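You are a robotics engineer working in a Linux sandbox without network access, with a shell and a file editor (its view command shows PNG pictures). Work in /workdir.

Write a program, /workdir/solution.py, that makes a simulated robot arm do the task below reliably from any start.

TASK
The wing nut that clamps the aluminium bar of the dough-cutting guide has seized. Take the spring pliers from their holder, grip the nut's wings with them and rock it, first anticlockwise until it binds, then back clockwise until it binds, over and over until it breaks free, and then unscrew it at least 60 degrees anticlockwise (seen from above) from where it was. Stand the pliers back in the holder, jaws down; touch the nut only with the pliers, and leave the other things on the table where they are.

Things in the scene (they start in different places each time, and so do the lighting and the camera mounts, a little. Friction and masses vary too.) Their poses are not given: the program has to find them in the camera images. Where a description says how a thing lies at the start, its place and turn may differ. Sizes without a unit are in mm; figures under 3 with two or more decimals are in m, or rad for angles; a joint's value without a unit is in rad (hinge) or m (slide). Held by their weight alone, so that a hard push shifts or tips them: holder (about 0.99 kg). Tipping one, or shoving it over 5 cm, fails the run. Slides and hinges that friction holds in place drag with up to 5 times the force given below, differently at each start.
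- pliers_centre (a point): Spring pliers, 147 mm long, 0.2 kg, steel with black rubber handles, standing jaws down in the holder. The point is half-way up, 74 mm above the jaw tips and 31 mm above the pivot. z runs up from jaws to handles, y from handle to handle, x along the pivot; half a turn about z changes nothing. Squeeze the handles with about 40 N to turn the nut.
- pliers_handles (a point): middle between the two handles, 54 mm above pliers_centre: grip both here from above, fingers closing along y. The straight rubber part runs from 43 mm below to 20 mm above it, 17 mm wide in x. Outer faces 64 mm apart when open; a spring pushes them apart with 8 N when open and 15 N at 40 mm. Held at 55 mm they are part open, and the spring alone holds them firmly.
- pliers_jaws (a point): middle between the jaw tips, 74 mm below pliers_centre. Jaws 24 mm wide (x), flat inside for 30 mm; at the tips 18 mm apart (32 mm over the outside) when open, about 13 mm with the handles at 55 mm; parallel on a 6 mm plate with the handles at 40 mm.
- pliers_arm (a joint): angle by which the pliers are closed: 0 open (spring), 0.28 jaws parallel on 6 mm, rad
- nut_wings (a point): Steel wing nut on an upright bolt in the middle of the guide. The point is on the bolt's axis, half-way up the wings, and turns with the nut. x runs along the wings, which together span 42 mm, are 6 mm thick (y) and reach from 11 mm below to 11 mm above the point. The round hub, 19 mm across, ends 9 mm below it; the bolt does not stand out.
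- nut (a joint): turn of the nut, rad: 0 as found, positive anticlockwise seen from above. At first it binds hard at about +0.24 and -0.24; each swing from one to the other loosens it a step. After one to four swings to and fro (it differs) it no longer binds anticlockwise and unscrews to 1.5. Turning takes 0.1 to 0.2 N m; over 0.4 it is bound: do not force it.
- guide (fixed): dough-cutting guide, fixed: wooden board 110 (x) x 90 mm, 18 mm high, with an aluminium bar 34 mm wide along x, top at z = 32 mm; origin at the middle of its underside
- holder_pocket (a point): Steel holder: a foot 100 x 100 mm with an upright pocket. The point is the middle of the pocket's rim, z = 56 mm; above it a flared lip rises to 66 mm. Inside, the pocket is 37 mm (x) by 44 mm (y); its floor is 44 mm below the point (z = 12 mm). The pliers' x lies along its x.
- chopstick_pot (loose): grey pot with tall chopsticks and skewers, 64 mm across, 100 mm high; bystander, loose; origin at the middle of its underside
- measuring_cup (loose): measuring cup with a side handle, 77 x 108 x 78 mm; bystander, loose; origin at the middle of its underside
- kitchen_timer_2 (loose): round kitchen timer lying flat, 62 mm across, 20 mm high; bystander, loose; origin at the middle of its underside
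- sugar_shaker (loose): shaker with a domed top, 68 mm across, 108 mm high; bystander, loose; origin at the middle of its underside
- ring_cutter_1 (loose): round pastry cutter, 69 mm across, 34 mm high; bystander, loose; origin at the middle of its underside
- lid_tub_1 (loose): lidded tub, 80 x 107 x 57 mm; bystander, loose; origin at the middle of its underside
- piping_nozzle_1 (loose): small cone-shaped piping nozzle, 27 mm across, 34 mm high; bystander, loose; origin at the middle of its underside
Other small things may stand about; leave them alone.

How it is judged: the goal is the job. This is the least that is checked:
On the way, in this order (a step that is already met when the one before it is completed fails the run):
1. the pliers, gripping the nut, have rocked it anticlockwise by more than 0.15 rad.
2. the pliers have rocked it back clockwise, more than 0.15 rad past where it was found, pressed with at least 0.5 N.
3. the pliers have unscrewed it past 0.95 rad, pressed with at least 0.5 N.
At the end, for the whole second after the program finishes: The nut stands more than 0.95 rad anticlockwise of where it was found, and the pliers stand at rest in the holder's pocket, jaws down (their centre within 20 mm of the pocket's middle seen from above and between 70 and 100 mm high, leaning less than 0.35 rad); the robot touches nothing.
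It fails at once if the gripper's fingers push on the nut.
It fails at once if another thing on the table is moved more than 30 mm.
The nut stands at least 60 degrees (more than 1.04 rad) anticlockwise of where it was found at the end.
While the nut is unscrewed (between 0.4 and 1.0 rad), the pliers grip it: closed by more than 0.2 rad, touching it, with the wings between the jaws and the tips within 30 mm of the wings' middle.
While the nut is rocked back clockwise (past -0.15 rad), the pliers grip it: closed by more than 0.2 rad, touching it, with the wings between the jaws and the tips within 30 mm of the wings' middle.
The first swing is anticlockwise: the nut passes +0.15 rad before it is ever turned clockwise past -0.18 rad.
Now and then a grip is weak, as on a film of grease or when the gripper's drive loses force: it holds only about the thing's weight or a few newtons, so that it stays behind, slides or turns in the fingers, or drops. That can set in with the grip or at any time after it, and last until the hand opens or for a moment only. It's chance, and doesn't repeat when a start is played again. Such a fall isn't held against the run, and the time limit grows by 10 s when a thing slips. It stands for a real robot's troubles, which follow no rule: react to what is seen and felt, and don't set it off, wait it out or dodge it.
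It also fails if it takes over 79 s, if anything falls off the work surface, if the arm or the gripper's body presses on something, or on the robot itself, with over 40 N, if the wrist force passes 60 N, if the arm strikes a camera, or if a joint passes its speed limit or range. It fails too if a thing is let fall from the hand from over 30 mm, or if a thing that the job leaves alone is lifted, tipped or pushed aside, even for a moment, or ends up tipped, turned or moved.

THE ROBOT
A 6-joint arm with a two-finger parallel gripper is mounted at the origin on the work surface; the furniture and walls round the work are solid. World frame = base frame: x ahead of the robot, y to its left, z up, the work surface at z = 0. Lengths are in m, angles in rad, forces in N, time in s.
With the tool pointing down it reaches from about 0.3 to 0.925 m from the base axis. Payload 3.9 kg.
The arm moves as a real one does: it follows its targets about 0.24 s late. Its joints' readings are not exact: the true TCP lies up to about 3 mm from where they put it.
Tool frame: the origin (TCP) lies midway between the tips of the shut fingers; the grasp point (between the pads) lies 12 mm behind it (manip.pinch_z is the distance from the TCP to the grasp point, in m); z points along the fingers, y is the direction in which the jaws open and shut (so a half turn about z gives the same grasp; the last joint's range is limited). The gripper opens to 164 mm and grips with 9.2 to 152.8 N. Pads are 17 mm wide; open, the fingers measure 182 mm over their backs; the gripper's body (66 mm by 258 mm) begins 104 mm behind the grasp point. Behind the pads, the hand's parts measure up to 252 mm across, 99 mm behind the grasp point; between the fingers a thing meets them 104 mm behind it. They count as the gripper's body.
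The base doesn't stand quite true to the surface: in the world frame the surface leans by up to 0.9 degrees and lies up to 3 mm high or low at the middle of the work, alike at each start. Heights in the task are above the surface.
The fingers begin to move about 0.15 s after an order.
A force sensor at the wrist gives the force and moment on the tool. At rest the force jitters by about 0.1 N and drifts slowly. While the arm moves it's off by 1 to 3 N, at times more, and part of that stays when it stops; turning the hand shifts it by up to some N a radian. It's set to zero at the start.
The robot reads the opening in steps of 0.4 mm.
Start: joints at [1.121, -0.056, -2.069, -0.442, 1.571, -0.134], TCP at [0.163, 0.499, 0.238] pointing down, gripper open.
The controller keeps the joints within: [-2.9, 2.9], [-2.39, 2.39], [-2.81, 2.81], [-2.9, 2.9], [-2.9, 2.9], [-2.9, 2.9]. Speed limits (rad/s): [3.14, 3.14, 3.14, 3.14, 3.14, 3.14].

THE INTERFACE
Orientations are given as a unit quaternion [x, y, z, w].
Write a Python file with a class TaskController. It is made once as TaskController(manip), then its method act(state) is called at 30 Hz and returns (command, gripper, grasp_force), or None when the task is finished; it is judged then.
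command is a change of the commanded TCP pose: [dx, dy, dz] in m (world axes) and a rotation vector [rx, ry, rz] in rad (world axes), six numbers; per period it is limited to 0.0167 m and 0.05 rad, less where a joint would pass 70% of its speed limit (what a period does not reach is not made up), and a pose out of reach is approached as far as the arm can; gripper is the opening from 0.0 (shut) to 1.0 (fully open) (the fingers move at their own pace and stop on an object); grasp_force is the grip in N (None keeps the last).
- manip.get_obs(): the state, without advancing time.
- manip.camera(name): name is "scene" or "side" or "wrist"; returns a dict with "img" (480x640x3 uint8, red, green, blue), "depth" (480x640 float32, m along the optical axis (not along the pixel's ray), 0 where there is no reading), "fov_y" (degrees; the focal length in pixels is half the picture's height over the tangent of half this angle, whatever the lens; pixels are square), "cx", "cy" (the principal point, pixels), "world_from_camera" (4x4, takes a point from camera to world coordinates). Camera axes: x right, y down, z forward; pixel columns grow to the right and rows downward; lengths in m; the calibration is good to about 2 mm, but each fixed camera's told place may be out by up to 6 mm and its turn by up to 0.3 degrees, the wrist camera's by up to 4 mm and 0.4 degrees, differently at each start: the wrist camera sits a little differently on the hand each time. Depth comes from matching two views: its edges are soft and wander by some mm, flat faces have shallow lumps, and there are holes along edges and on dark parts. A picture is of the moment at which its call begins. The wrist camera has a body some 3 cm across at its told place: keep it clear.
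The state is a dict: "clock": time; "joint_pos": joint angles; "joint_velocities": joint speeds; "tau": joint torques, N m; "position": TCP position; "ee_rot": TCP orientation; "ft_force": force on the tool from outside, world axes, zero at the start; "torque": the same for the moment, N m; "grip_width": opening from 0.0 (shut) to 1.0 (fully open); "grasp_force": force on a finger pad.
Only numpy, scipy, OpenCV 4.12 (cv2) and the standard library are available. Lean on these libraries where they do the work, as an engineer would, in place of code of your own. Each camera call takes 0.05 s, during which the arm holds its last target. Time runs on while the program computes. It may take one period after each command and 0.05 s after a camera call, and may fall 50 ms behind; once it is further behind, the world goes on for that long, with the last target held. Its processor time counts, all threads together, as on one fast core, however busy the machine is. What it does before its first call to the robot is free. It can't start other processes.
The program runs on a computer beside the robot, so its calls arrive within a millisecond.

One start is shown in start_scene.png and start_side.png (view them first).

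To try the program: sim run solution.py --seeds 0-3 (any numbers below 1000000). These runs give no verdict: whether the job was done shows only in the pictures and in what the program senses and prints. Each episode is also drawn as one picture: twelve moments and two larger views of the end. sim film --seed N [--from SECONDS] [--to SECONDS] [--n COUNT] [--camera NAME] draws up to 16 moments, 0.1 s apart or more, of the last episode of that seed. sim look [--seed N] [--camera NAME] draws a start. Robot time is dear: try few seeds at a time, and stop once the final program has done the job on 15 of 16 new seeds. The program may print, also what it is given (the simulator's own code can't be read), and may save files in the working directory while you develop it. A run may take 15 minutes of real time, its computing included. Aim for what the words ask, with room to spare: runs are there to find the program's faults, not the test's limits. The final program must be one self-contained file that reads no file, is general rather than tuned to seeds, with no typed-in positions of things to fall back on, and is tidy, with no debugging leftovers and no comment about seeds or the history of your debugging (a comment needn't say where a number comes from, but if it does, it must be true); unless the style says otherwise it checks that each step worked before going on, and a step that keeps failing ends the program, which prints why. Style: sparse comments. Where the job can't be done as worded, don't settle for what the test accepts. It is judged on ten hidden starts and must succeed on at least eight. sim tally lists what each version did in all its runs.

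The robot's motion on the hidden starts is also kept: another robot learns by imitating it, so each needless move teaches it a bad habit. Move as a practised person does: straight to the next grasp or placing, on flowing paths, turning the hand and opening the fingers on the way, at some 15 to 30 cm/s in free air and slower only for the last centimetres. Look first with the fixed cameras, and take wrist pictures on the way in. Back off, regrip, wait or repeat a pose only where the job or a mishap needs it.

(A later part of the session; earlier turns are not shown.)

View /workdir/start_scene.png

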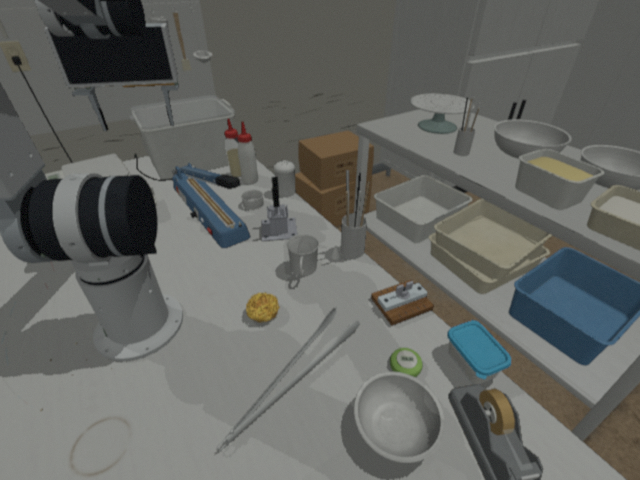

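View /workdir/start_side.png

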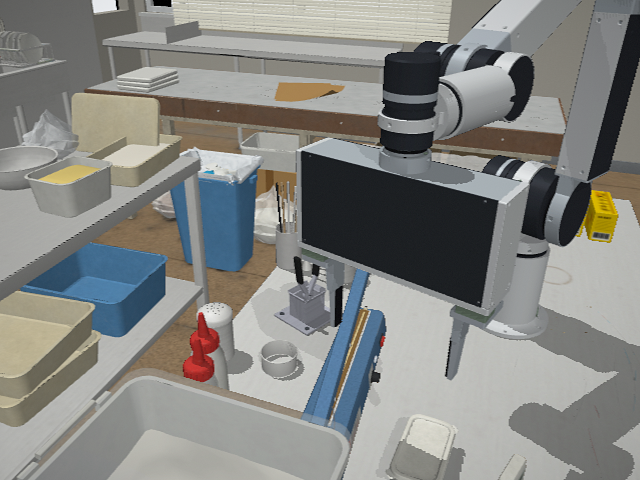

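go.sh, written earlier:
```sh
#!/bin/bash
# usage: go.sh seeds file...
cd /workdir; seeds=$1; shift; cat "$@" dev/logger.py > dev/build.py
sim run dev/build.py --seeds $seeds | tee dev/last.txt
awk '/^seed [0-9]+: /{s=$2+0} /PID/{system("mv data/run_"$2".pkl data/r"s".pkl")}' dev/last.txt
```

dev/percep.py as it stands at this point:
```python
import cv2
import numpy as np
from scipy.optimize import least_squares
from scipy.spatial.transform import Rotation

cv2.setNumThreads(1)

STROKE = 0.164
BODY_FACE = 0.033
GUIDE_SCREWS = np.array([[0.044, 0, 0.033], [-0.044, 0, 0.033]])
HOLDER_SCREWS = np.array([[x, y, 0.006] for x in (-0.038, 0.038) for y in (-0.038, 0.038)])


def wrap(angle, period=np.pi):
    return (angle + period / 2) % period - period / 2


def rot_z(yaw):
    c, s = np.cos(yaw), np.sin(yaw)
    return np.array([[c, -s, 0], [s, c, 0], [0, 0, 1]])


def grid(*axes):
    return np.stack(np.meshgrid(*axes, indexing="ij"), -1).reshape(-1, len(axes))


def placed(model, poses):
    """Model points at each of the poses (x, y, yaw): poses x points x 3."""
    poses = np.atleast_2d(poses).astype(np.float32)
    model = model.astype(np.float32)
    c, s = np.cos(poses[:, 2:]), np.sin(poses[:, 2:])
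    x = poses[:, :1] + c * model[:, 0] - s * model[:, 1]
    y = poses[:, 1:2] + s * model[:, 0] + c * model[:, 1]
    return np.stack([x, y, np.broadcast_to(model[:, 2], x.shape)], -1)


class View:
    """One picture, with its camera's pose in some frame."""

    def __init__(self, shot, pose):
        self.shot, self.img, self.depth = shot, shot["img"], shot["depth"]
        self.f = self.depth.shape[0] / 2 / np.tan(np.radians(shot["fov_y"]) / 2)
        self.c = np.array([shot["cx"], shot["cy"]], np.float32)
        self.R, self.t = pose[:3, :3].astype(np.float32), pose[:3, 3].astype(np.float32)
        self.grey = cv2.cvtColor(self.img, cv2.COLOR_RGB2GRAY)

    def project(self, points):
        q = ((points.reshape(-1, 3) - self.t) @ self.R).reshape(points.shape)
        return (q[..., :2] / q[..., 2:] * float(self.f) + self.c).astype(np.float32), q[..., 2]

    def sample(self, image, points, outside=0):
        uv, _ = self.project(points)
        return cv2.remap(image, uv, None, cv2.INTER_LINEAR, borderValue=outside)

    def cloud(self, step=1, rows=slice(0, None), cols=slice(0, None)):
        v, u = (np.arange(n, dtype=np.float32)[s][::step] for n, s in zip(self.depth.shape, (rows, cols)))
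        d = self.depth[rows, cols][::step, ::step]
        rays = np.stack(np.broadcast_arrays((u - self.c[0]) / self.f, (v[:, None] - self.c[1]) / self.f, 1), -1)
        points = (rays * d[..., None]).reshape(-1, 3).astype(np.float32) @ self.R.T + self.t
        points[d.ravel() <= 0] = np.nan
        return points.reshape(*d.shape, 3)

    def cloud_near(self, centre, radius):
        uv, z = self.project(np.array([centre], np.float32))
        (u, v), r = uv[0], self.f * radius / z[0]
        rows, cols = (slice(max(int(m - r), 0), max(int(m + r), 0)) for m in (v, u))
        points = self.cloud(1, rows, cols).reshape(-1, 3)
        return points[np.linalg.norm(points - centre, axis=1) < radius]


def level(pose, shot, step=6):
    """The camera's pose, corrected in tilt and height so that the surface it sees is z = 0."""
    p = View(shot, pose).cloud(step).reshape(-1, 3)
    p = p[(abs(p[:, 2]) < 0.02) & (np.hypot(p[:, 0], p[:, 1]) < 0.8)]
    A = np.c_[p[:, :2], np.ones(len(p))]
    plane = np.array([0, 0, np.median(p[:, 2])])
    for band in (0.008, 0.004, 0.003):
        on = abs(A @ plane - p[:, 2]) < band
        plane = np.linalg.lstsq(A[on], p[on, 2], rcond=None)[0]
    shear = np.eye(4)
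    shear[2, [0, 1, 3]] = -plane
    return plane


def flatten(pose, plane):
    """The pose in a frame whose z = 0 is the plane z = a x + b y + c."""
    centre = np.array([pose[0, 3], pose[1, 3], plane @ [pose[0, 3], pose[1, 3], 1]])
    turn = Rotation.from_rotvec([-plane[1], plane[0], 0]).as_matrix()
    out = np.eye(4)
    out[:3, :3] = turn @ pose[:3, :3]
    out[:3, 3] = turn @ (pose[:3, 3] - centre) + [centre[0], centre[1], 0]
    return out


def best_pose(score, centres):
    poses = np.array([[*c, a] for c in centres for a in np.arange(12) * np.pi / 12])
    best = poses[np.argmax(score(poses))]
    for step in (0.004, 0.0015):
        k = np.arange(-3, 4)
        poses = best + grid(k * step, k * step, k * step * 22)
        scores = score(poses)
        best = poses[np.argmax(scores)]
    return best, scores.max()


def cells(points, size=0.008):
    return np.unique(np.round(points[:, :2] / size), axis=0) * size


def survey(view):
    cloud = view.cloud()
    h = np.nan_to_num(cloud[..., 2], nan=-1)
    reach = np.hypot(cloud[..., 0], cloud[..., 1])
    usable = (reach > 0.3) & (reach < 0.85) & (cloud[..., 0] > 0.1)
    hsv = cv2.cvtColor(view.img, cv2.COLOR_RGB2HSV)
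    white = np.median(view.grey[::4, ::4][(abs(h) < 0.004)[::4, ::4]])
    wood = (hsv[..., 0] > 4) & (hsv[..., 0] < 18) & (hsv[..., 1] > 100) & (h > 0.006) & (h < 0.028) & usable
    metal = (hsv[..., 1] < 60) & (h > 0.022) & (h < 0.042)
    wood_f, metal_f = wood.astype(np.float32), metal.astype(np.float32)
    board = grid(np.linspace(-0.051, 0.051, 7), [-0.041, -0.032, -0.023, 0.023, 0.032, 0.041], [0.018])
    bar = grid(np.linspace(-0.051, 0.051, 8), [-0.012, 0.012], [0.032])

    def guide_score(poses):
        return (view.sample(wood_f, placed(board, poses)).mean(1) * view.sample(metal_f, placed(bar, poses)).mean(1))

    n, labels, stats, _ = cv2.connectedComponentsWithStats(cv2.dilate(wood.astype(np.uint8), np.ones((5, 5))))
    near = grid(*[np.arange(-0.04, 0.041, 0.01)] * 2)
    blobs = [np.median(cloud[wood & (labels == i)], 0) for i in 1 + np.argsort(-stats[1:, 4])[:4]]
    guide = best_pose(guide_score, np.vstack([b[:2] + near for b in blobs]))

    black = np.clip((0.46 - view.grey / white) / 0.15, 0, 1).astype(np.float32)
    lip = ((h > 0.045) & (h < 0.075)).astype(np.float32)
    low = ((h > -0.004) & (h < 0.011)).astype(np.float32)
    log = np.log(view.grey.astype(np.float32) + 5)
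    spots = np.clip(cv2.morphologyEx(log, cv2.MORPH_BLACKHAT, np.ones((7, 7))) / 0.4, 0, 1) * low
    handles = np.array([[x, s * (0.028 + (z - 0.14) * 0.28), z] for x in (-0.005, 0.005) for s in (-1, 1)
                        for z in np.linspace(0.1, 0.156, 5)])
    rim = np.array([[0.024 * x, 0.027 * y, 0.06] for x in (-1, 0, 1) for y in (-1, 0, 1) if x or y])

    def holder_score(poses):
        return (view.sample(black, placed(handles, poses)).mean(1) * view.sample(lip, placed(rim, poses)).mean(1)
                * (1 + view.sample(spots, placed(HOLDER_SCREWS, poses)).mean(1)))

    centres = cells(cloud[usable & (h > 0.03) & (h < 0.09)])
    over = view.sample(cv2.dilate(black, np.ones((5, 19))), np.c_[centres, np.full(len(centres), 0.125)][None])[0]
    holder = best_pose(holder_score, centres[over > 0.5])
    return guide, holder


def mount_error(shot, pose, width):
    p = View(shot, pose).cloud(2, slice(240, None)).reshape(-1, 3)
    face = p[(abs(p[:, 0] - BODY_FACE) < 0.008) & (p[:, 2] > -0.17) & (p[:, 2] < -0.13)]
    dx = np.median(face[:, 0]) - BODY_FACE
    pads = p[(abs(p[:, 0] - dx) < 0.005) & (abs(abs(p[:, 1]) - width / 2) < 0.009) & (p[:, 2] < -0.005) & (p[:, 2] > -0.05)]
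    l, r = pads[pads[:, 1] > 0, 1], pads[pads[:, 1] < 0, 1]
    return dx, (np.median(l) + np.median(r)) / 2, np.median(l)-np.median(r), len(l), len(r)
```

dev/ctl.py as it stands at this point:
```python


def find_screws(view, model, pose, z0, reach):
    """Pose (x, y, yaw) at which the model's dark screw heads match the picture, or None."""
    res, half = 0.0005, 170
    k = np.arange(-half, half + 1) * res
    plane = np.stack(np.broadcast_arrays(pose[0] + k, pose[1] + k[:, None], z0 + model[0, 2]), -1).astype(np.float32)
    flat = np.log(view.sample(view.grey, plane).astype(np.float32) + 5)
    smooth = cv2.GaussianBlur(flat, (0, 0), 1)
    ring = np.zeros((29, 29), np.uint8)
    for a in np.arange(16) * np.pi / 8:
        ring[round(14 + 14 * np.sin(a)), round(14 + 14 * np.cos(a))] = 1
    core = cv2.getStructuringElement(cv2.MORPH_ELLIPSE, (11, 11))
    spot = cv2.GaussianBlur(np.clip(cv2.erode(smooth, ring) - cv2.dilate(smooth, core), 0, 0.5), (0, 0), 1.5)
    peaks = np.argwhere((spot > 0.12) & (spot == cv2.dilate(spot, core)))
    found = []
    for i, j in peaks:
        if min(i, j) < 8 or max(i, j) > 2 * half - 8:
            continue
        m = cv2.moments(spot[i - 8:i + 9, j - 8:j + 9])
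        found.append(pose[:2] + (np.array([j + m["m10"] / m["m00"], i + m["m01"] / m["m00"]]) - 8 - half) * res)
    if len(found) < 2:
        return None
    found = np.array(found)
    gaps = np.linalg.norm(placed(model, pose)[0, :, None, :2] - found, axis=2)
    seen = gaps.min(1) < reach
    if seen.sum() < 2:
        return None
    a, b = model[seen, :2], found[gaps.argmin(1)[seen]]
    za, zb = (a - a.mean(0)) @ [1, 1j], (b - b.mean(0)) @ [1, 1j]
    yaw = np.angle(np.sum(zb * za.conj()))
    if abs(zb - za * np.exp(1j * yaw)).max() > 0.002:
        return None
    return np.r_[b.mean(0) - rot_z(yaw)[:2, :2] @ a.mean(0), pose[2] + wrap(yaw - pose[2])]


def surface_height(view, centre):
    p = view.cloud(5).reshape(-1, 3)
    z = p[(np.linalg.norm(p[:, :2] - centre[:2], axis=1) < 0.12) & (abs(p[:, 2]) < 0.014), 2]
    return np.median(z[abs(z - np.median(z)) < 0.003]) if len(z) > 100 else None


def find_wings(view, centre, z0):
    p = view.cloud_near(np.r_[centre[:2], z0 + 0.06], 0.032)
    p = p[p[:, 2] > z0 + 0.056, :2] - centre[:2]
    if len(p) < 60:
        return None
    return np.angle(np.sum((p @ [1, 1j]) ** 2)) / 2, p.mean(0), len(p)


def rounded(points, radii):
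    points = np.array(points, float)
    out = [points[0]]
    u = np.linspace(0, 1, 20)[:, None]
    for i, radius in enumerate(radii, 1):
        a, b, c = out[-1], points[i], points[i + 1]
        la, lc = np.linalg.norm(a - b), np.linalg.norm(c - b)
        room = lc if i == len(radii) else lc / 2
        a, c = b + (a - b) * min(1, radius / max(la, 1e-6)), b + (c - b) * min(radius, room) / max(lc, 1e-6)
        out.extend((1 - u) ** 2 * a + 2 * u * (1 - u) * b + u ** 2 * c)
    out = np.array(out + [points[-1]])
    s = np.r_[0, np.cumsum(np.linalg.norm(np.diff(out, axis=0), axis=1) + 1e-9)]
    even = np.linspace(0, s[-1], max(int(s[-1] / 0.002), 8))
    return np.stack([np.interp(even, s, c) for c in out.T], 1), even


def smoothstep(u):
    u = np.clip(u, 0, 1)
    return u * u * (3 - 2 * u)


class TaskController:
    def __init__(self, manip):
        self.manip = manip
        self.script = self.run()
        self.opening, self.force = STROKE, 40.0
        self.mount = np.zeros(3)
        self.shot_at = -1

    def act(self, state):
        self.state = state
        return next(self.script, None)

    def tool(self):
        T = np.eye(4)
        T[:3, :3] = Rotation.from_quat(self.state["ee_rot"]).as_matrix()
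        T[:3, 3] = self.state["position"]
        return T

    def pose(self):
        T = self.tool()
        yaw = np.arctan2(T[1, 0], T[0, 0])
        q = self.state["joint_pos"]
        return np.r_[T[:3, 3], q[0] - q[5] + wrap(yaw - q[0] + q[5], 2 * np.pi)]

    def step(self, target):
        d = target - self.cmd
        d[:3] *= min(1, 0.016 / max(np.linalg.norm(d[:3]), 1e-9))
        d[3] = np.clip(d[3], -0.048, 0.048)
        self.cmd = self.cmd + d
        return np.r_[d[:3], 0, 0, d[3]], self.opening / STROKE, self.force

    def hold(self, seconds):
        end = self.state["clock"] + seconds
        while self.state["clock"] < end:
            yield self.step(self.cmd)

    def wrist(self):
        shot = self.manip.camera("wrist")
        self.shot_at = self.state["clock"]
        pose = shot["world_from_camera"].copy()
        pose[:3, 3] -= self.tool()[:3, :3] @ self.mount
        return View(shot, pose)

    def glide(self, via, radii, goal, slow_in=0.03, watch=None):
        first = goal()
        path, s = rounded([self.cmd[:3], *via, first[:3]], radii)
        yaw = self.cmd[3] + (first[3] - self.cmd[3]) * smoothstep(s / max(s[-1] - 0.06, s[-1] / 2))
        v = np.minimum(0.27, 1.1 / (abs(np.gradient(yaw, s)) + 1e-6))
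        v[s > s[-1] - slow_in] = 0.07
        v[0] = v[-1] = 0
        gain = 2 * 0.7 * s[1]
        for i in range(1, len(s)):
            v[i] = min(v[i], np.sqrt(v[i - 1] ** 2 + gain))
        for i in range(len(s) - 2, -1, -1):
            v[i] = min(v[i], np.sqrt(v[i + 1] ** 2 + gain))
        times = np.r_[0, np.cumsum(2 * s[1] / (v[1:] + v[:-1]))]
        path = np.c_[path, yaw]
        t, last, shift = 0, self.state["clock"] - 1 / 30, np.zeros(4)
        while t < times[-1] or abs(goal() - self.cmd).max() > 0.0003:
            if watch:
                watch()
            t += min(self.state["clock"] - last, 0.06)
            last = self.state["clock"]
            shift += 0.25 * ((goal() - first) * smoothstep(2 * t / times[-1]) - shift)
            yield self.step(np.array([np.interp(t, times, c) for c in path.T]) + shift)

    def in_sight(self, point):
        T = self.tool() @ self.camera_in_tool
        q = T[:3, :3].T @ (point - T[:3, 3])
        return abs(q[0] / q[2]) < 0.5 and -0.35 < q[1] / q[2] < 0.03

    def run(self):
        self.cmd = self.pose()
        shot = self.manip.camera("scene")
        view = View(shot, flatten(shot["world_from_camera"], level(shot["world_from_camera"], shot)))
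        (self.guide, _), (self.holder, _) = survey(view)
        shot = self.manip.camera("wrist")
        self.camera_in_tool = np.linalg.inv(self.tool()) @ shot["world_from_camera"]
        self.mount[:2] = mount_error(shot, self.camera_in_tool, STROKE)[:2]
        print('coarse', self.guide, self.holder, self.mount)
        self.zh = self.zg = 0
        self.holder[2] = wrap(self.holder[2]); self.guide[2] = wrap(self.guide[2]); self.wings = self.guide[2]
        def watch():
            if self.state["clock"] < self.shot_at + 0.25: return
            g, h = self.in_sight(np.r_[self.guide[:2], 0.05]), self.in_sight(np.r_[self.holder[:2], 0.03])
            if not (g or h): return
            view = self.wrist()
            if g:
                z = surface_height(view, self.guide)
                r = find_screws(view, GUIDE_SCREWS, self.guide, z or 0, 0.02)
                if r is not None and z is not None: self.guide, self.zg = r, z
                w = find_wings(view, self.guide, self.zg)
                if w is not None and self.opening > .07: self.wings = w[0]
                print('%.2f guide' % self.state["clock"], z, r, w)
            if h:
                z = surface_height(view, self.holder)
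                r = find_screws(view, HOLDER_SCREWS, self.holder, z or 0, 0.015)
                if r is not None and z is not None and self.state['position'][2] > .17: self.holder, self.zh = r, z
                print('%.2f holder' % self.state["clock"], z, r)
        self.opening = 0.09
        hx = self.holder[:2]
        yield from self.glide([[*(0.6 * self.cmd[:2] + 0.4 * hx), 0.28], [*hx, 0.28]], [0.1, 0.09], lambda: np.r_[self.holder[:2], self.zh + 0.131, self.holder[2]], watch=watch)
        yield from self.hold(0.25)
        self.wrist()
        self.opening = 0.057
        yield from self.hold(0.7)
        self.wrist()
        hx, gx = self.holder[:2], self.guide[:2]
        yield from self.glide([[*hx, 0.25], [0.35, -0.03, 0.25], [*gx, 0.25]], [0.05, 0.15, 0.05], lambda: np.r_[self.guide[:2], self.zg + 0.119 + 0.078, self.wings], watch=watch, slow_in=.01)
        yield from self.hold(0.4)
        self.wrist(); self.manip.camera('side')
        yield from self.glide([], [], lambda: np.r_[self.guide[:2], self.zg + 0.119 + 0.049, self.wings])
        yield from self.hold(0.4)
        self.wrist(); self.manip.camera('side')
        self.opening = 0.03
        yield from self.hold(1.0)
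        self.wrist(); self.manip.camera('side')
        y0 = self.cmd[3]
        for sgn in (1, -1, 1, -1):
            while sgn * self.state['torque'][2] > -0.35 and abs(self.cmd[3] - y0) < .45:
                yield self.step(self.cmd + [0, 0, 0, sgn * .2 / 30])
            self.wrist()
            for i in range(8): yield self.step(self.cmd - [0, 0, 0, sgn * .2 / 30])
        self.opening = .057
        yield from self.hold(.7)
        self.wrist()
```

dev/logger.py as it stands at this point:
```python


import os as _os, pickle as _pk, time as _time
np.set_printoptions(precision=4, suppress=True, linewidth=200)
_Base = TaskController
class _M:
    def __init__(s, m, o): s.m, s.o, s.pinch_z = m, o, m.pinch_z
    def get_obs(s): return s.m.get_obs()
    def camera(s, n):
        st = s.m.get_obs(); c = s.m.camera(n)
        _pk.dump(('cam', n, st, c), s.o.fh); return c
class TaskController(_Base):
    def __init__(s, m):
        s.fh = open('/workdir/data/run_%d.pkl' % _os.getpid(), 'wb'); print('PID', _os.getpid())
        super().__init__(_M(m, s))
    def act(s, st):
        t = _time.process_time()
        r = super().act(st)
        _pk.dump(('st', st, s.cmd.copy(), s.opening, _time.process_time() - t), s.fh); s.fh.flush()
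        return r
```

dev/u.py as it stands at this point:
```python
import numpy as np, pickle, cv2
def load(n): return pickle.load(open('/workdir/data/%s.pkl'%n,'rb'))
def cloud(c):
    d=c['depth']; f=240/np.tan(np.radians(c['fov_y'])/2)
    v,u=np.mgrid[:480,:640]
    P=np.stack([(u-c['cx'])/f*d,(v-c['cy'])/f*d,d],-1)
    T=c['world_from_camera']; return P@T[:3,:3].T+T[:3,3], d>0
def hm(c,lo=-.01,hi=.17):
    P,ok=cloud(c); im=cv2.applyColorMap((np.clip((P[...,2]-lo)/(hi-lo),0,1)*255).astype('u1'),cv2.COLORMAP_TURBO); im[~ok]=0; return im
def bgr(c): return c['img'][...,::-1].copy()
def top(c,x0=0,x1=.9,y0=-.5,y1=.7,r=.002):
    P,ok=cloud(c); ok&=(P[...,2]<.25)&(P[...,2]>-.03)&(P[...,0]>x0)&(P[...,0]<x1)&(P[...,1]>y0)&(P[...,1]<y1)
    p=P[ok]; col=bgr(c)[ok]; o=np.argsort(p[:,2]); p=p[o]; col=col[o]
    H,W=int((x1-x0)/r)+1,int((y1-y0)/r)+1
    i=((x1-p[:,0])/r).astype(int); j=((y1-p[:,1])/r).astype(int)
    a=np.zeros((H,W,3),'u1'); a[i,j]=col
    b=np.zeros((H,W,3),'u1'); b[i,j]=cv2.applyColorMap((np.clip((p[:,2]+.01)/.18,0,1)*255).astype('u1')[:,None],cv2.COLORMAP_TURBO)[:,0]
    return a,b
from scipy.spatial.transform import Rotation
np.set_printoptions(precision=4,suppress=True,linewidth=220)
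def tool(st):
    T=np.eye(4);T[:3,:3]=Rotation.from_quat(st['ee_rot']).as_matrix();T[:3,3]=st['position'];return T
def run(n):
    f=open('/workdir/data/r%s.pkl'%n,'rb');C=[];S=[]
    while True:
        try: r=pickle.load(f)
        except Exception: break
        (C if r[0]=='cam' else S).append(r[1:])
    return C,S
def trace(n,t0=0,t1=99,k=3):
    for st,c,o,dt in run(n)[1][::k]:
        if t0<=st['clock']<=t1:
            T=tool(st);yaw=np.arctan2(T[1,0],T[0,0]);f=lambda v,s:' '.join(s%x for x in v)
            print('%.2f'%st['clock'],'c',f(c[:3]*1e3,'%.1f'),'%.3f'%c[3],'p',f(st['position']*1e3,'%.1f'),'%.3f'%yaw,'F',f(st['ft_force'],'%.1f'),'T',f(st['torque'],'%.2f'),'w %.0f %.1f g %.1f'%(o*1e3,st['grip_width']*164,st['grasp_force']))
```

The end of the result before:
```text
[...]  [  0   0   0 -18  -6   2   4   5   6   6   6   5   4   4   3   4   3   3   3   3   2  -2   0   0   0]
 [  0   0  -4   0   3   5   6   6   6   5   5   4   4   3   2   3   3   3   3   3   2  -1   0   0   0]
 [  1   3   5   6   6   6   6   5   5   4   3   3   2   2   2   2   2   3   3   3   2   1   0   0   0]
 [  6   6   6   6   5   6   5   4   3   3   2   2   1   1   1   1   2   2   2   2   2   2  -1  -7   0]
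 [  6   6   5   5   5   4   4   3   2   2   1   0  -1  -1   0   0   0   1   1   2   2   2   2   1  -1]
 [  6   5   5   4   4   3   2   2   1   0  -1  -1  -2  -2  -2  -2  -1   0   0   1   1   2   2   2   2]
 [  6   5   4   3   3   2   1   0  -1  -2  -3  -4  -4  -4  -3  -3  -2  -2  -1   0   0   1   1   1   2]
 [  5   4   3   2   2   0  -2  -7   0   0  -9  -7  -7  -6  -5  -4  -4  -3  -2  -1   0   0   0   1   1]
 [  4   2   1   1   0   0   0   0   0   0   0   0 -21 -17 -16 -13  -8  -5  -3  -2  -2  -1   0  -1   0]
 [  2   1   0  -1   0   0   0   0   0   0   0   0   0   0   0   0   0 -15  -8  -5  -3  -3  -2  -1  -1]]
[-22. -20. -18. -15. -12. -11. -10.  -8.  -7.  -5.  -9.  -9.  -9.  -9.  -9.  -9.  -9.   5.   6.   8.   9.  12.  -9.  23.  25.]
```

```bash
cd /workdir/dev; cat > p2.py <<'E'


def dark_spots(view, centre, z):
    """Positions of the round dark screw heads that lie at height z around a point."""
    res, half = 0.0005, 170
    k = np.arange(-half, half + 1) * res
    plane = np.stack(np.broadcast_arrays(centre[0] + k, centre[1] + k[:, None], z), -1).astype(np.float32)
    flat = cv2.GaussianBlur(np.log(view.sample(view.grey, plane).astype(np.float32) + 5), (0, 0), 1)
    ring = cv2.circle(np.zeros((29, 29), np.uint8), (14, 14), 14, 1)
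    core = cv2.getStructuringElement(cv2.MORPH_ELLIPSE, (11, 11))
    spot = cv2.GaussianBlur(np.clip(cv2.erode(flat, ring) - cv2.dilate(flat, core), 0, 0.5), (0, 0), 1.5)
    _, labels = cv2.connectedComponents((spot > 0.1).astype(np.uint8))
    middles = ndimage.center_of_mass(spot, labels, np.arange(1, labels.max() + 1))
    return centre[:2] + (np.reshape(middles, (-1, 2))[:, ::-1] - half) * res


def fit_screws(view, model, guess, floor):
    """The pose (x, y, yaw) near the guess at which most of the model's screws are seen, or None."""
    spots = dark_spots(view, guess, floor + model[0, 2]) @ [1, 1j]
    screws = model[:, :2] @ [1, 1j]
    best, most = None, 0
    for (a, b), (p, q) in product(combinations(screws, 2), permutations(spots, 2)):
        turn = (q - p) / (b - a)
        shift = (p + q - turn * (a + b)) / 2
        if (abs(abs(q - p) - abs(b - a)) > 0.0025 or abs(np.angle(turn * np.exp(-1j * guess[2]))) > 0.6
                or abs(shift - guess[:2] @ [1, 1j]) > 0.03):
            continue
        gaps = abs((shift + turn * screws)[:, None] - spots)
        seen = gaps.min(1) < 0.003
        if seen.sum() > most:
            best, most = (screws[seen], spots[gaps.argmin(1)[seen]]), seen.sum()
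    if best is None:
        return None
    a, b = best
    yaw = np.angle(np.vdot(a - a.mean(), b - b.mean()))
    shift = b.mean() - np.exp(1j * yaw) * a.mean()
    return np.array([shift.real, shift.imag, guess[2] + wrap(yaw - guess[2])])


def floor_height(view, centre):
    p = view.cloud(5).reshape(-1, 3)
    z = p[(np.linalg.norm(p[:, :2] - centre[:2], axis=1) < 0.12) & (abs(p[:, 2]) < 0.014), 2]
    return float(np.median(z[z < np.percentile(z, 25) + 0.003])) if len(z) > 100 else None


def find_wings(view, centre, floor):
    p = view.cloud(1, *view.window(np.r_[centre[:2], floor + 0.06], 0.035)).reshape(-1, 3) - [*centre[:2], floor]
    p = p[(p[:, 2] > 0.056) & (p[:, 2] < 0.07) & (np.hypot(p[:, 0], p[:, 1]) < 0.027), :2] @ [1, 1j]
    if len(p) < 80 or abs(p.mean()) > 0.004:
        return None
    moment = np.mean((p - p.mean()) ** 2)
    return np.angle(moment) / 2 if abs(moment) > 0.7 * np.var(p) else None


def find_handles(view, centre, floor):
    """Pose (x, y, yaw) of upright pliers from the outlines of their two black handles, or None."""
    rows, cols = view.window(np.r_[centre[:2], floor + 0.13], 0.075)
    p = view.cloud(1, rows, cols) - [*centre[:2], floor]
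    grey = view.grey[rows, cols]
    top = (p[..., 2] > 0.125) & (p[..., 2] < 0.175) & (np.hypot(p[..., 0], p[..., 1]) < 0.06)
    if top.sum() < 100:
        return None
    black = (grey < 1.4 * np.median(grey[top]) + 14) & ~(p[..., 2] < 0.04)
    black = cv2.morphologyEx(black.astype(np.uint8), cv2.MORPH_OPEN, np.ones((5, 5)))
    n, labels, stats, middles = cv2.connectedComponentsWithStats(black)
    votes = np.bincount(labels[top], minlength=n)[1:]
    pair = 1 + np.argsort(-votes)[:2]
    if len(pair) < 2 or votes[pair[1] - 1] < 20 or stats[pair, 4].max() > 2 * stats[pair, 4].min():
        return None
    a, b = (view.on_plane(middles[i] + [cols.start, rows.start], floor + 0.13) for i in pair)
    if not 0.04 < np.linalg.norm(a - b) < 0.065:
        return None
    return np.r_[(a + b)[:2] / 2, centre[2] + wrap(np.arctan2(*(a - b)[1::-1]) + np.pi / 2 - centre[2])]


def find_jaws(view):
    """Middle between the held pliers' jaw tips, from a view in the tool frame, or None."""
    p = view.cloud(1, slice(140, 310), slice(250, 430)).reshape(-1, 3)
    p = p[(p[:, 2] > 0.045) & (p[:, 2] < 0.15) & (abs(p[:, 1]) < 0.035) & (abs(p[:, 0]) < 0.06)]
    if len(p) < 150:
        return None
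    slope = (p[:, 0] - view.t[0]) / (p[:, 2] - view.t[2])
    edge = np.percentile(slope, 99)
    front = p[(slope > edge - 0.022) & (slope < edge - 0.005)]
    if len(front) < 40:
        return None
    shoulder = np.percentile(front[:, 2], 30)
    y = np.percentile(front[front[:, 2] < shoulder + 0.008, 1], [5, 95])
    if not 0.016 < y[1] - y[0] < 0.036:
        return None
    z = shoulder + 0.027
    return np.array([view.t[0] + edge * (z - view.t[2]) - 0.01, 1.2 * y.mean(), z])
E
python3 - <<'E'
s=open('percep.py').read()
a=s.index('    def cloud_near'); b=s.index('def level')
s=s[:a]+'''    def window(self, centre, radius):
        uv, z = self.project(np.array([centre], np.float32))
        r = self.f * radius / z[0]
        return tuple(slice(max(int(m - r), 0), max(int(m + r), 0)) for m in uv[0, ::-1])

    def on_plane(self, pixel, z):
        ray = self.R @ np.r_[(pixel - self.c) / self.f, 1]
        return self.t + ray * (z - self.t[2]) / ray[2]


'''+s[b:]
s=s.replace('import cv2\n','from itertools import combinations, permutations, product\n\nimport cv2\n').replace('from scipy.optimize import least_squares','from scipy import ndimage')
open('percep.py','w').write(s+open('p2.py').read())
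E
cat > t3.py <<'E'
from u import *
from percep import *
import time
for n,m,g,h in((0,[-.0028,.0023,0],[0.4849,0.181,0.3168],[0.4785,-0.256,2.596-np.pi]),(1,[-.0021,-.0015,0],[0.4915,-0.3039,-.17],[0.46,0.076,-0.143])):
  g=np.array(g);h=np.array(h)
  for nm,st,c in run(n)[0]:
    if nm!='wrist':continue
    T=c['world_from_camera'].copy();T[:3,3]-=tool(st)[:3,:3]@m;v=View(c,T)
    def vis(p):
        uv,_=v.project(np.array([[*p[:2],.04]],'f4'));return 60<uv[0,0]<580 and 50<uv[0,1]<270
    o=[round(st['clock'],2),round(st['position'][2],3)];t=time.process_time()
    if vis(h):
        z=floor_height(v,h);o+=['H',round(z,4),fit_screws(v,HOLDER_SCREWS,h,z),find_handles(v,h,z)]
    if vis(g):
        z=floor_height(v,g);r=fit_screws(v,GUIDE_SCREWS,g,z);o+=['G',round(z,4),r,r is not None and find_wings(v,r,z)]
    o+=['J',find_jaws(View(c,np.linalg.inv(tool(st))@T)),np.array(mount_error(c,np.linalg.inv(tool(st))@c['world_from_camera'],st['grip_width']*.164)[:2]) if st['grip_width']>.5 else '']
    print(*o,round(time.process_time()-t,3))
E
OPENBLAS_NUM_THREADS=1 python3 t3.py
```

```text
0.05 0.238 J None [-0.0028  0.0023] 0.004
1.5 0.273 G -0.0006 [0.4917 0.1931 0.3271] 0.29102461711127153 J None [-0.0028  0.0025] 0.014
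2.52 0.28 G 0.0004 [0.4901 0.192  0.3311] 0.3347182214248297 J None [-0.0028  0.0022] 0.011
2.77 0.28 H -0.0011 [ 0.4842 -0.2529 -0.575 ] [ 0.485  -0.2498 -0.5872] G 0.0006 [0.4898 0.1918 0.331 ] 0.3640197799161327 J None [-0.0028  0.0022] 0.022
3.02 0.28 H -0.0013 [ 0.4839 -0.2531 -0.5742] None J None [-0.0028  0.0024] 0.013
3.27 0.279 H -0.0013 [ 0.4837 -0.2532 -0.5714] None J None [-0.0029  0.0023] 0.013
3.52 0.264 H -0.0013 [ 0.4833 -0.2534 -0.5734] [ 0.4841 -0.2536 -0.5434] J None [-0.0028  0.0024] 0.013
3.77 0.219 H -0.0014 [ 0.4831 -0.2537 -0.572 ] [ 0.484  -0.2544 -0.5548] J None [-0.0028  0.0024] 0.013
4.02 0.174 H -0.0015 [ 0.483  -0.2538 -0.5735] [ 0.4838 -0.2544 -0.5518] J None [-0.0028  0.0023] 0.014
4.27 0.151 H -0.0016 [ 0.4829 -0.2539 -0.5714] [ 0.4837 -0.2545 -0.5522] J None [-0.0028  0.0023] 0.014
4.68 0.131 H -0.0017 [ 0.4829 -0.2539 -0.5718] [ 0.4839 -0.2546 -0.555 ] J None [-0.0028  0.0023] 0.015
5.4 0.132 H -0.0017 [ 0.4829 -0.2539 -0.5721] [ 0.4838 -0.254  -0.5681] J None  0.014
5.65 0.132 H -0.0017 [ 0.4829 -0.2539 -0.572 ] [ 0.4828 -0.2533 -0.5692] J None  0.014
5.9 0.151 H -0.0016 [ 0.4829 -0.2538 -0.5719] [ 0.476  -0.2497 -0.5633] J None  0.014
6.15 0.2 H -0.0015 [ 0.4829 -0.2537 -0.5714] None J None  0.011
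6.4 0.243 H -0.0013 [ 0.4831 -0.2534 -0.5725] None J [ 0.0023 -0.0012  0.1205]  0.012
6.65 0.251 H -0.0012 [ 0.4835 -0.2533 -0.5697] None J [ 0.0015 -0.0017  0.1204]  0.012
6.9 0.252 H -0.0012 [ 0.4836 -0.2532 -0.5737] None J [ 0.0014 -0.0014  0.1211]  0.011
7.15 0.251 H -0.0012 [ 0.4841 -0.2531 -0.5729] None J [ 0.0008 -0.0011  0.1204]  0.01
7.4 0.25 G 0.0004 [0.4901 0.1917 0.332 ] 0.40008659924431594 J [ 0.0013 -0.0015  0.1217]  0.01
7.65 0.25 G -0.0 [0.4906 0.1917 0.3305] 0.3691078362416318 J [-0.     -0.0015  0.1211]  0.01
7.9 0.25 G -0.0003 [0.491  0.1916 0.3298] 0.3153271665287476 J [ 0.0001 -0.001   0.1204]  0.01
8.15 0.246 G -0.0005 [0.4914 0.1916 0.3252] 0.3727256125121404 J [ 0.0009 -0.0015  0.1201]  0.01
8.4 0.219 G -0.0007 [0.4915 0.1915 0.3254] None J [ 0.0024 -0.0011  0.1216]  0.01
8.92 0.198 G -0.0008 [0.4918 0.1915 0.3258] None J None  0.01
9.92 0.168 G -0.0009 [0.4919 0.1914 0.3252] None J [0.0433 0.0016 0.1636]  0.01
10.92 0.168 G -0.0009 [0.4919 0.1914 0.3265] None J [0.0426 0.0003 0.1634]  0.01
0.05 0.238 J None [-0.0021 -0.0015] 0.003
1.57 0.28 H 0.0004 [0.4612 0.0888 0.0424] [ 0.458   0.0972 -0.0448] J None [-0.0021 -0.0013] 0.013
1.82 0.28 H 0.0004 [0.4609 0.0885 0.043 ] [0.4597 0.09   0.024 ] J None [-0.0021 -0.0017] 0.013
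2.07 0.28 H 0.0002 [0.4603 0.0881 0.0397] None J None [-0.0021 -0.0012] 0.013
2.32 0.27 H 0.0001 [0.46   0.0875 0.0422] [0.4593 0.0891 0.0443] J None [-0.0021 -0.0013] 0.013
2.57 0.229 H -0.0002 [0.4599 0.0874 0.0453] [0.4589 0.0878 0.0336] J None [-0.0021 -0.0015] 0.014
2.82 0.181 H -0.0004 [0.4599 0.0874 0.0434] [0.4591 0.0877 0.0295] J None [-0.0021 -0.0014] 0.015
3.07 0.156 H -0.0004 [0.4599 0.0875 0.043 ] [0.4588 0.0906 0.039 ] J None [-0.0021 -0.0018] 0.015
3.52 0.133 H -0.0006 [0.46   0.0871 0.0427] [ 0.4595  0.0814 -0.0797] J None [-0.0021 -0.0011] 0.017
4.23 0.133 H -0.0006 [0.4599 0.0871 0.0427] [ 0.4593  0.0764 -0.1027] J None  0.015
4.48 0.133 H -0.0006 [0.46   0.0872 0.0438] [ 0.4582  0.0764 -0.102 ] J None  0.015
4.73 0.153 H -0.0004 [0.46   0.0872 0.0421] [ 0.4509  0.0769 -0.1036] J None  0.015
4.98 0.202 H -0.0002 [0.4599 0.0872 0.0417] None J None  0.013
5.23 0.243 H -0.0001 [0.4595 0.0871 0.0426] None J [-0.0018 -0.0046  0.123 ]  0.013
5.48 0.25 H 0.0 [0.4589 0.0872 0.0427] None J [-0.0029 -0.0045  0.1253]  0.013
5.73 0.25 H -0.0 [0.4585 0.0871 0.039 ] None J [-0.0043 -0.0043  0.1207]  0.012
5.98 0.25 H -0.0 [0.4576 0.0868 0.0419] None G -0.0003 [ 0.4985 -0.2992 -0.1527] -0.1429097138624239 J [-0.0043 -0.0047  0.1246]  0.022
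6.23 0.25 G -0.0006 [ 0.498  -0.2996 -0.1525] -0.12334104417583482 J [-0.0058 -0.0053  0.1208]  0.011
6.48 0.25 G -0.0007 [ 0.4976 -0.2999 -0.152 ] -0.1670133296950378 J [-0.0056 -0.0042  0.12  ]  0.011
6.73 0.244 G -0.0009 [ 0.4966 -0.3003 -0.1507] -0.14275018391797675 J [-0.003  -0.0044  0.1253]  0.012
6.98 0.216 G -0.0012 None False J [-0.0031 -0.0037  0.122 ]  0.011
7.47 0.197 G -0.0013 [ 0.4971 -0.3005 -0.1499] None J None  0.011
8.5 0.168 G -0.0013 [ 0.4973 -0.3004 -0.1484] None J [ 0.0418 -0.0009  0.1638]  0.012
9.5 0.168 G -0.0013 [ 0.4973 -0.3005 -0.1485] None J [ 0.0426 -0.0014  0.1639]  0.012
10.07 0.168 G -0.0013 [ 0.4972 -0.3005 -0.1481] None J [0.0426 0.0025 0.1638]  0.012
12.28 0.168 G -0.0013 None False J [ 0.0426 -0.0151  0.164 ]  0.011
13.07 0.168 G -0.0014 [ 0.4974 -0.3    -0.1593] None J [ 0.0434 -0.0129  0.1638]  0.011
```

```bash
cd /workdir/dev; python3 - <<'E'
s=open('ctl.py').read()
s='\n\n'+s[s.index('def rounded'):s.index('        def watch():')]+'''        self.pl = self.holder.copy(); self.jaws = np.array([0, 0, .121]); hs, ws, js = [], [], []
        def watch():
            if self.state["clock"] < self.shot_at + 0.25: return
            held = self.opening < .07
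            g, h = self.in_sight(np.r_[self.guide[:2], 0.05]), self.in_sight(np.r_[self.holder[:2], 0.03]) and not held
            z = self.state['position'][2]
            if not (g or h) or z < (.215 if held else .165): return
            view = self.wrist()
            if g:
                zz = floor_height(view, self.guide)
                r = fit_screws(view, GUIDE_SCREWS, self.guide, zz)
                if r is not None:
                    self.guide, self.zg = r, zz
                    w = find_wings(view, self.guide, self.zg)
                    if w is not None: ws.append(w); self.wings = np.median(ws)
            if h:
                zz = floor_height(view, self.holder)
                r = fit_screws(view, HOLDER_SCREWS, self.holder, zz)
                if r is not None: self.holder, self.zh = r, zz; self.pl = r
            if held and z > .23:
                T = np.eye(4); T[:3, :3] = view.R; T[:3, 3] = view.t
                j = find_jaws(View(view.shot, np.linalg.inv(self.tool()) @ T))
                if j is not None: js.append(j); self.jaws = np.median(js, 0)
        def over(z, yaw):
            return np.r_[np.r_[self.guide[:2], self.zg + z] - rot_z(yaw) @ (self.jaws * [1, -1, -1]), yaw]
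        self.opening = 0.09
        hx = self.holder[:2]
        yield from self.glide([[*(0.6 * self.cmd[:2] + 0.4 * hx), 0.28], [*hx, 0.28]], [0.1, 0.09], lambda: np.r_[self.holder[:2], self.zh + 0.131, self.holder[2]], watch=watch)
        yield from self.hold(0.1)
        self.opening = 0.057
        yield from self.hold(0.2)
        for i in range(5): yield self.step(self.cmd + [0, 0, .0008, 0])
        yield from self.hold(0.15)
        hx, gx = self.holder[:2], self.guide[:2]
        yield from self.glide([[*hx, 0.25], [0.35, -0.03, 0.25], [*gx, 0.25]], [0.05, 0.15, 0.05], lambda: over(.05, self.wings), watch=watch, slow_in=.03)
        yield from self.hold(0.3)
        print(self.guide, ws, self.jaws, self.holder)
        self.wrist()
        self.opening = 0.03
        yield from self.hold(0.6)
        y0 = self.cmd[3]
        for sgn in (1, -1, 1, -1, 1, -1, 1,-1,1):
            while sgn * self.state['torque'][2] > -0.55 and abs(self.cmd[3] - y0) < 1.3:
                yield self.step(over(.05, self.cmd[3] + sgn * .25 / 30))
            if abs(self.cmd[3] - y0) >= 1.3: break
            yield self.step(over(.05, self.cmd[3] - sgn * .048))
            yield self.step(over(.05, self.cmd[3] - sgn * .048))
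            for i in range(8): yield self.step(over(.05, self.cmd[3] - sgn * .25 / 30))
        self.opening = .057
        yield from self.hold(.7)
        self.wrist()
'''
open('ctl.py','w').write(s)
s=open('logger.py').read()
s=s.replace("_pk.dump(('cam', n, st, c), s.o.fh); return c","s.k = getattr(s, 'k', 0) + 1\n        _pk.dump(c, open('/workdir/data/run_%d/%d.pkl' % (_os.getpid(), s.k), 'wb')); _pk.dump(('cam', n, st, s.k), s.o.fh); return c")
s=s.replace("s.fh = open('/workdir/data/run_%d.pkl' % _os.getpid(), 'wb')","_os.makedirs('/workdir/data/run_%d' % _os.getpid(), exist_ok=True); s.fh = open('/workdir/data/run_%d/log.pkl' % _os.getpid(), 'wb')")
open('logger.py','w').write(s)
s=open('u.py').read()
s=s.replace("r%s.pkl'%n","r%s/log.pkl'%n").replace("        (C if r[0]","        if r[0]=='cam': r=r[:3]+(load('r%s/%d'%(n,r[3])) if cams else None,)\n        (C if r[0]").replace("def run(n):","def run(n,cams=True):").replace("in run(n)[1][::k]","in run(n,False)[1][::k]")
s+='''
def plot(ns,fn='../pics/d.png'):
    ims=[]
    for n in ns:
        S=run(n,False)[1]; im=np.full((300,1600,3),255,'u1')
        t=np.array([s[0]['clock'] for s in S]); yaw=np.unwrap([np.arctan2(*tool(s[0])[1::-1,0]) for s in S]); tz=np.array([s[0]['torque'][2] for s in S]); F=np.array([s[0]['ft_force'] for s in S]); w=np.array([s[0]['grip_width']*164 for s in S]); g=np.array([s[0]['grasp_force'] for s in S])
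        m=np.array([s[2]<.045 for s in S]); y0=yaw[m][0] if m.any() else 0
        for v in np.arange(-.6,.61,.2): cv2.line(im,(0,int(150-v*200)),(1600,int(150-v*200)),(220,)*3 if abs(v)>.01 else (120,)*3)
        X=lambda a:600+(a+.5)*0
        for a in np.arange(-.4,1.4,.1): x=int((a+.45)*380); cv2.line(im,(x,0),(x,300),(220,)*3 if abs(a)>.01 else (120,)*3)
        idx=np.where(m)[0]
        for i in idx[1:]:
            c=cv2.applyColorMap(np.array([[int(255*(i-idx[0])/(idx[-1]-idx[0]))]],'u1'),cv2.COLORMAP_JET)[0,0].tolist()
            cv2.line(im,(int((yaw[i-1]-y0+.45)*380),int(150+tz[i-1]*200)),(int((yaw[i]-y0+.45)*380),int(150+tz[i]*200)),c,1,cv2.LINE_AA)
        x=(720+t/max(t[-1],30)*870)
        for v,c in((F[:,0]*5,(0,0,255)),(F[:,1]*5,(0,160,0)),(F[:,2]*5,(255,0,0)),(w*1.5-150,(0,0,0)),(g*1.5-150,(200,0,200))):
            cv2.polylines(im,[np.c_[x,150-v].astype('i4')],False,c,1,cv2.LINE_AA)
        cv2.putText(im,'%s  %.1fs'%(n,t[-1]),(600,20),0,.6,(0,0,0)); im[-1]=0; ims.append(im)
    cv2.imwrite(fn,np.vstack(ims))
'''
open('u.py','w').write(s)
E
sed -i 's|system("mv data/run_"$2".pkl data/r"s".pkl")|system("rm -rf data/r"s"; mv data/run_"$2" data/r"s)|' go.sh; df -h /workdir | tail -1; ./go.sh 0-2 dev/percep.py dev/ctl.py;  python3 -c "
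from u import *
plot([0,1,2])"
```

View /workdir/pics/d.png

```text
/dev/vda        252G  2.5G   79G   3% /
seed 0: ran (31.55 s)
  peaks (forces smoothed over 0.04 s; joint_speed as a share of its limit): {'wrist_N': 11.11, 'joint_speed': 0.25}
  printed:
    PID 1469
    coarse [0.4849 0.181  0.3168] [ 0.4785 -0.256   2.596 ] [-0.0028  0.0023  0.    ]
    [0.4913 0.1918 0.3261] [np.float64(0.291024606579755), np.float64(0.3347182630786611), np.float64(0.3633025311709606), np.float64(0.3506778121544318), np.float64(0.32382670129192564), np.float64(0.3828629225802345)] [ 0.0008 -0.0013  0.1208] [ 0.483  -0.2538 -0.5736]
seed 1: ran (30.72 s)
  peaks (forces smoothed over 0.04 s; joint_speed as a share of its limit): {'wrist_N': 15.23, 'joint_speed': 0.28}
  printed:
    PID 1470
    coarse [ 0.4915 -0.3039  2.9678] [ 0.46   0.076 -0.143] [-0.0021 -0.0015  0.    ]
    [ 0.4968 -0.3001 -0.1526] [np.float64(-0.14833434090771924), np.float64(-0.1299726965546123), np.float64(-0.12247665296152827), np.float64(-0.1806349371919465)] [-0.0008 -0.0007  0.1216] [0.46   0.0874 0.0424]
seed 2: ran (15.18 s)
  peaks (forces smoothed over 0.04 s; joint_speed as a share of its limit): {'wrist_N': 13.28, 'joint_speed': 0.28}
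  printed:
    PID 1472
    coarse [0.4832 0.0769 2.1824] [ 0.4495 -0.1745  2.4442] [-0.0034  0.0018  0.    ]
    [ 0.4923  0.0785 -0.9823] [np.float64(-1.0130354377764932), np.float64(-0.9485160620725634), np.float64(-0.9569329008352644), np.float64(-0.986886661684946), np.float64(-0.9257501638432606)] [-0.0002 -0.0008  0.1213] [ 0.454  -0.1794 -0.6659]
seed 0 drawn, picture: /workdir/pics/film_24_0.png
seed 1 drawn, picture: /workdir/pics/film_24_1.png
seed 2 drawn, picture: /workdir/pics/film_24_2.png
3 run
```

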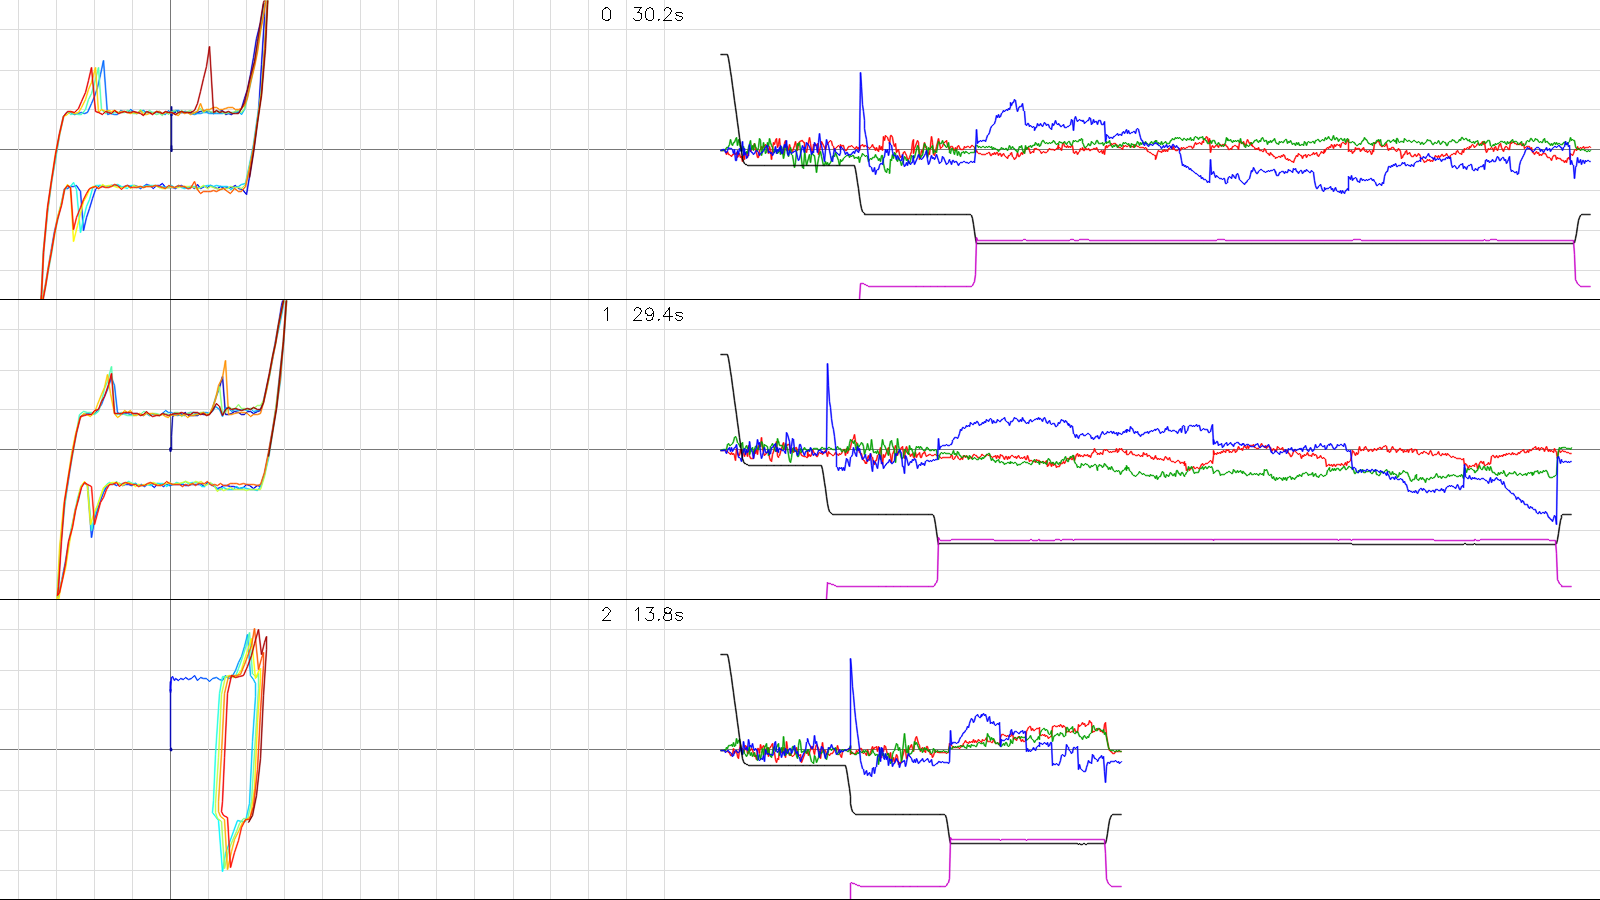

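```bash
cd /workdir/dev; python3 - <<'E'
s=open('ctl.py').read()
s=s[:s.index('        y0 = self.cmd[3]')]+'''        y0 = self.cmd[3]; fr = []
        for sgn in (1, -1) * 6 + (1,):
            while abs(self.cmd[3] - y0) < 1.3:
                tq = -sgn * self.state['torque'][2]
                if len(fr) < 10 and self.pose()[3] - y0 > .02: fr.append(tq)
                if len(fr) == 10 and tq > np.median(fr) + .38: break
                yield self.step(over(.05, self.cmd[3] + sgn * .2 / 30))
            if abs(self.cmd[3] - y0) >= 1.3: break
            y = self.pose()[3] - sgn * .04
            for i in range(3): yield self.step(over(.05, y))
            yield from self.hold(.8)
        self.opening = .057
        yield from self.hold(.7)
        self.wrist()
'''
open('ctl.py','w').write(s)
E
./go.sh 1-2 dev/percep.py dev/ctl.py;  python3 -c "
from u import *
plot([1,2])"
```

View /workdir/pics/d.png

```text
seed 1: ran (57.35 s)
  peaks (forces smoothed over 0.04 s; joint_speed as a share of its limit): {'wrist_N': 20.05, 'joint_speed': 0.28}
  printed:
    PID 1558
    coarse [ 0.4915 -0.3039  2.9678] [ 0.46   0.076 -0.143] [-0.0021 -0.0015  0.    ]
    [ 0.4968 -0.3001 -0.1526] [np.float64(-0.14833434090771924), np.float64(-0.1299726965546123), np.float64(-0.12247665296152827), np.float64(-0.1806349371919465)] [-0.0008 -0.0007  0.1216] [0.46   0.0874 0.0424]
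seed 2: ran (58.18 s)
  peaks (forces smoothed over 0.04 s; joint_speed as a share of its limit): {'wrist_N': 13.28, 'joint_speed': 0.28}
  printed:
    PID 1557
    coarse [0.4832 0.0769 2.1824] [ 0.4495 -0.1745  2.4442] [-0.0034  0.0018  0.    ]
    [ 0.4923  0.0785 -0.9823] [np.float64(-1.0130354377764932), np.float64(-0.9485160620725634), np.float64(-0.9569329008352644), np.float64(-0.986886661684946), np.float64(-0.9257501638432606)] [-0.0002 -0.0008  0.1213] [ 0.454  -0.1794 -0.6659]
seed 1 drawn, picture: /workdir/pics/film_26_1.png
seed 2 drawn, picture: /workdir/pics/film_26_2.png
2 run
```

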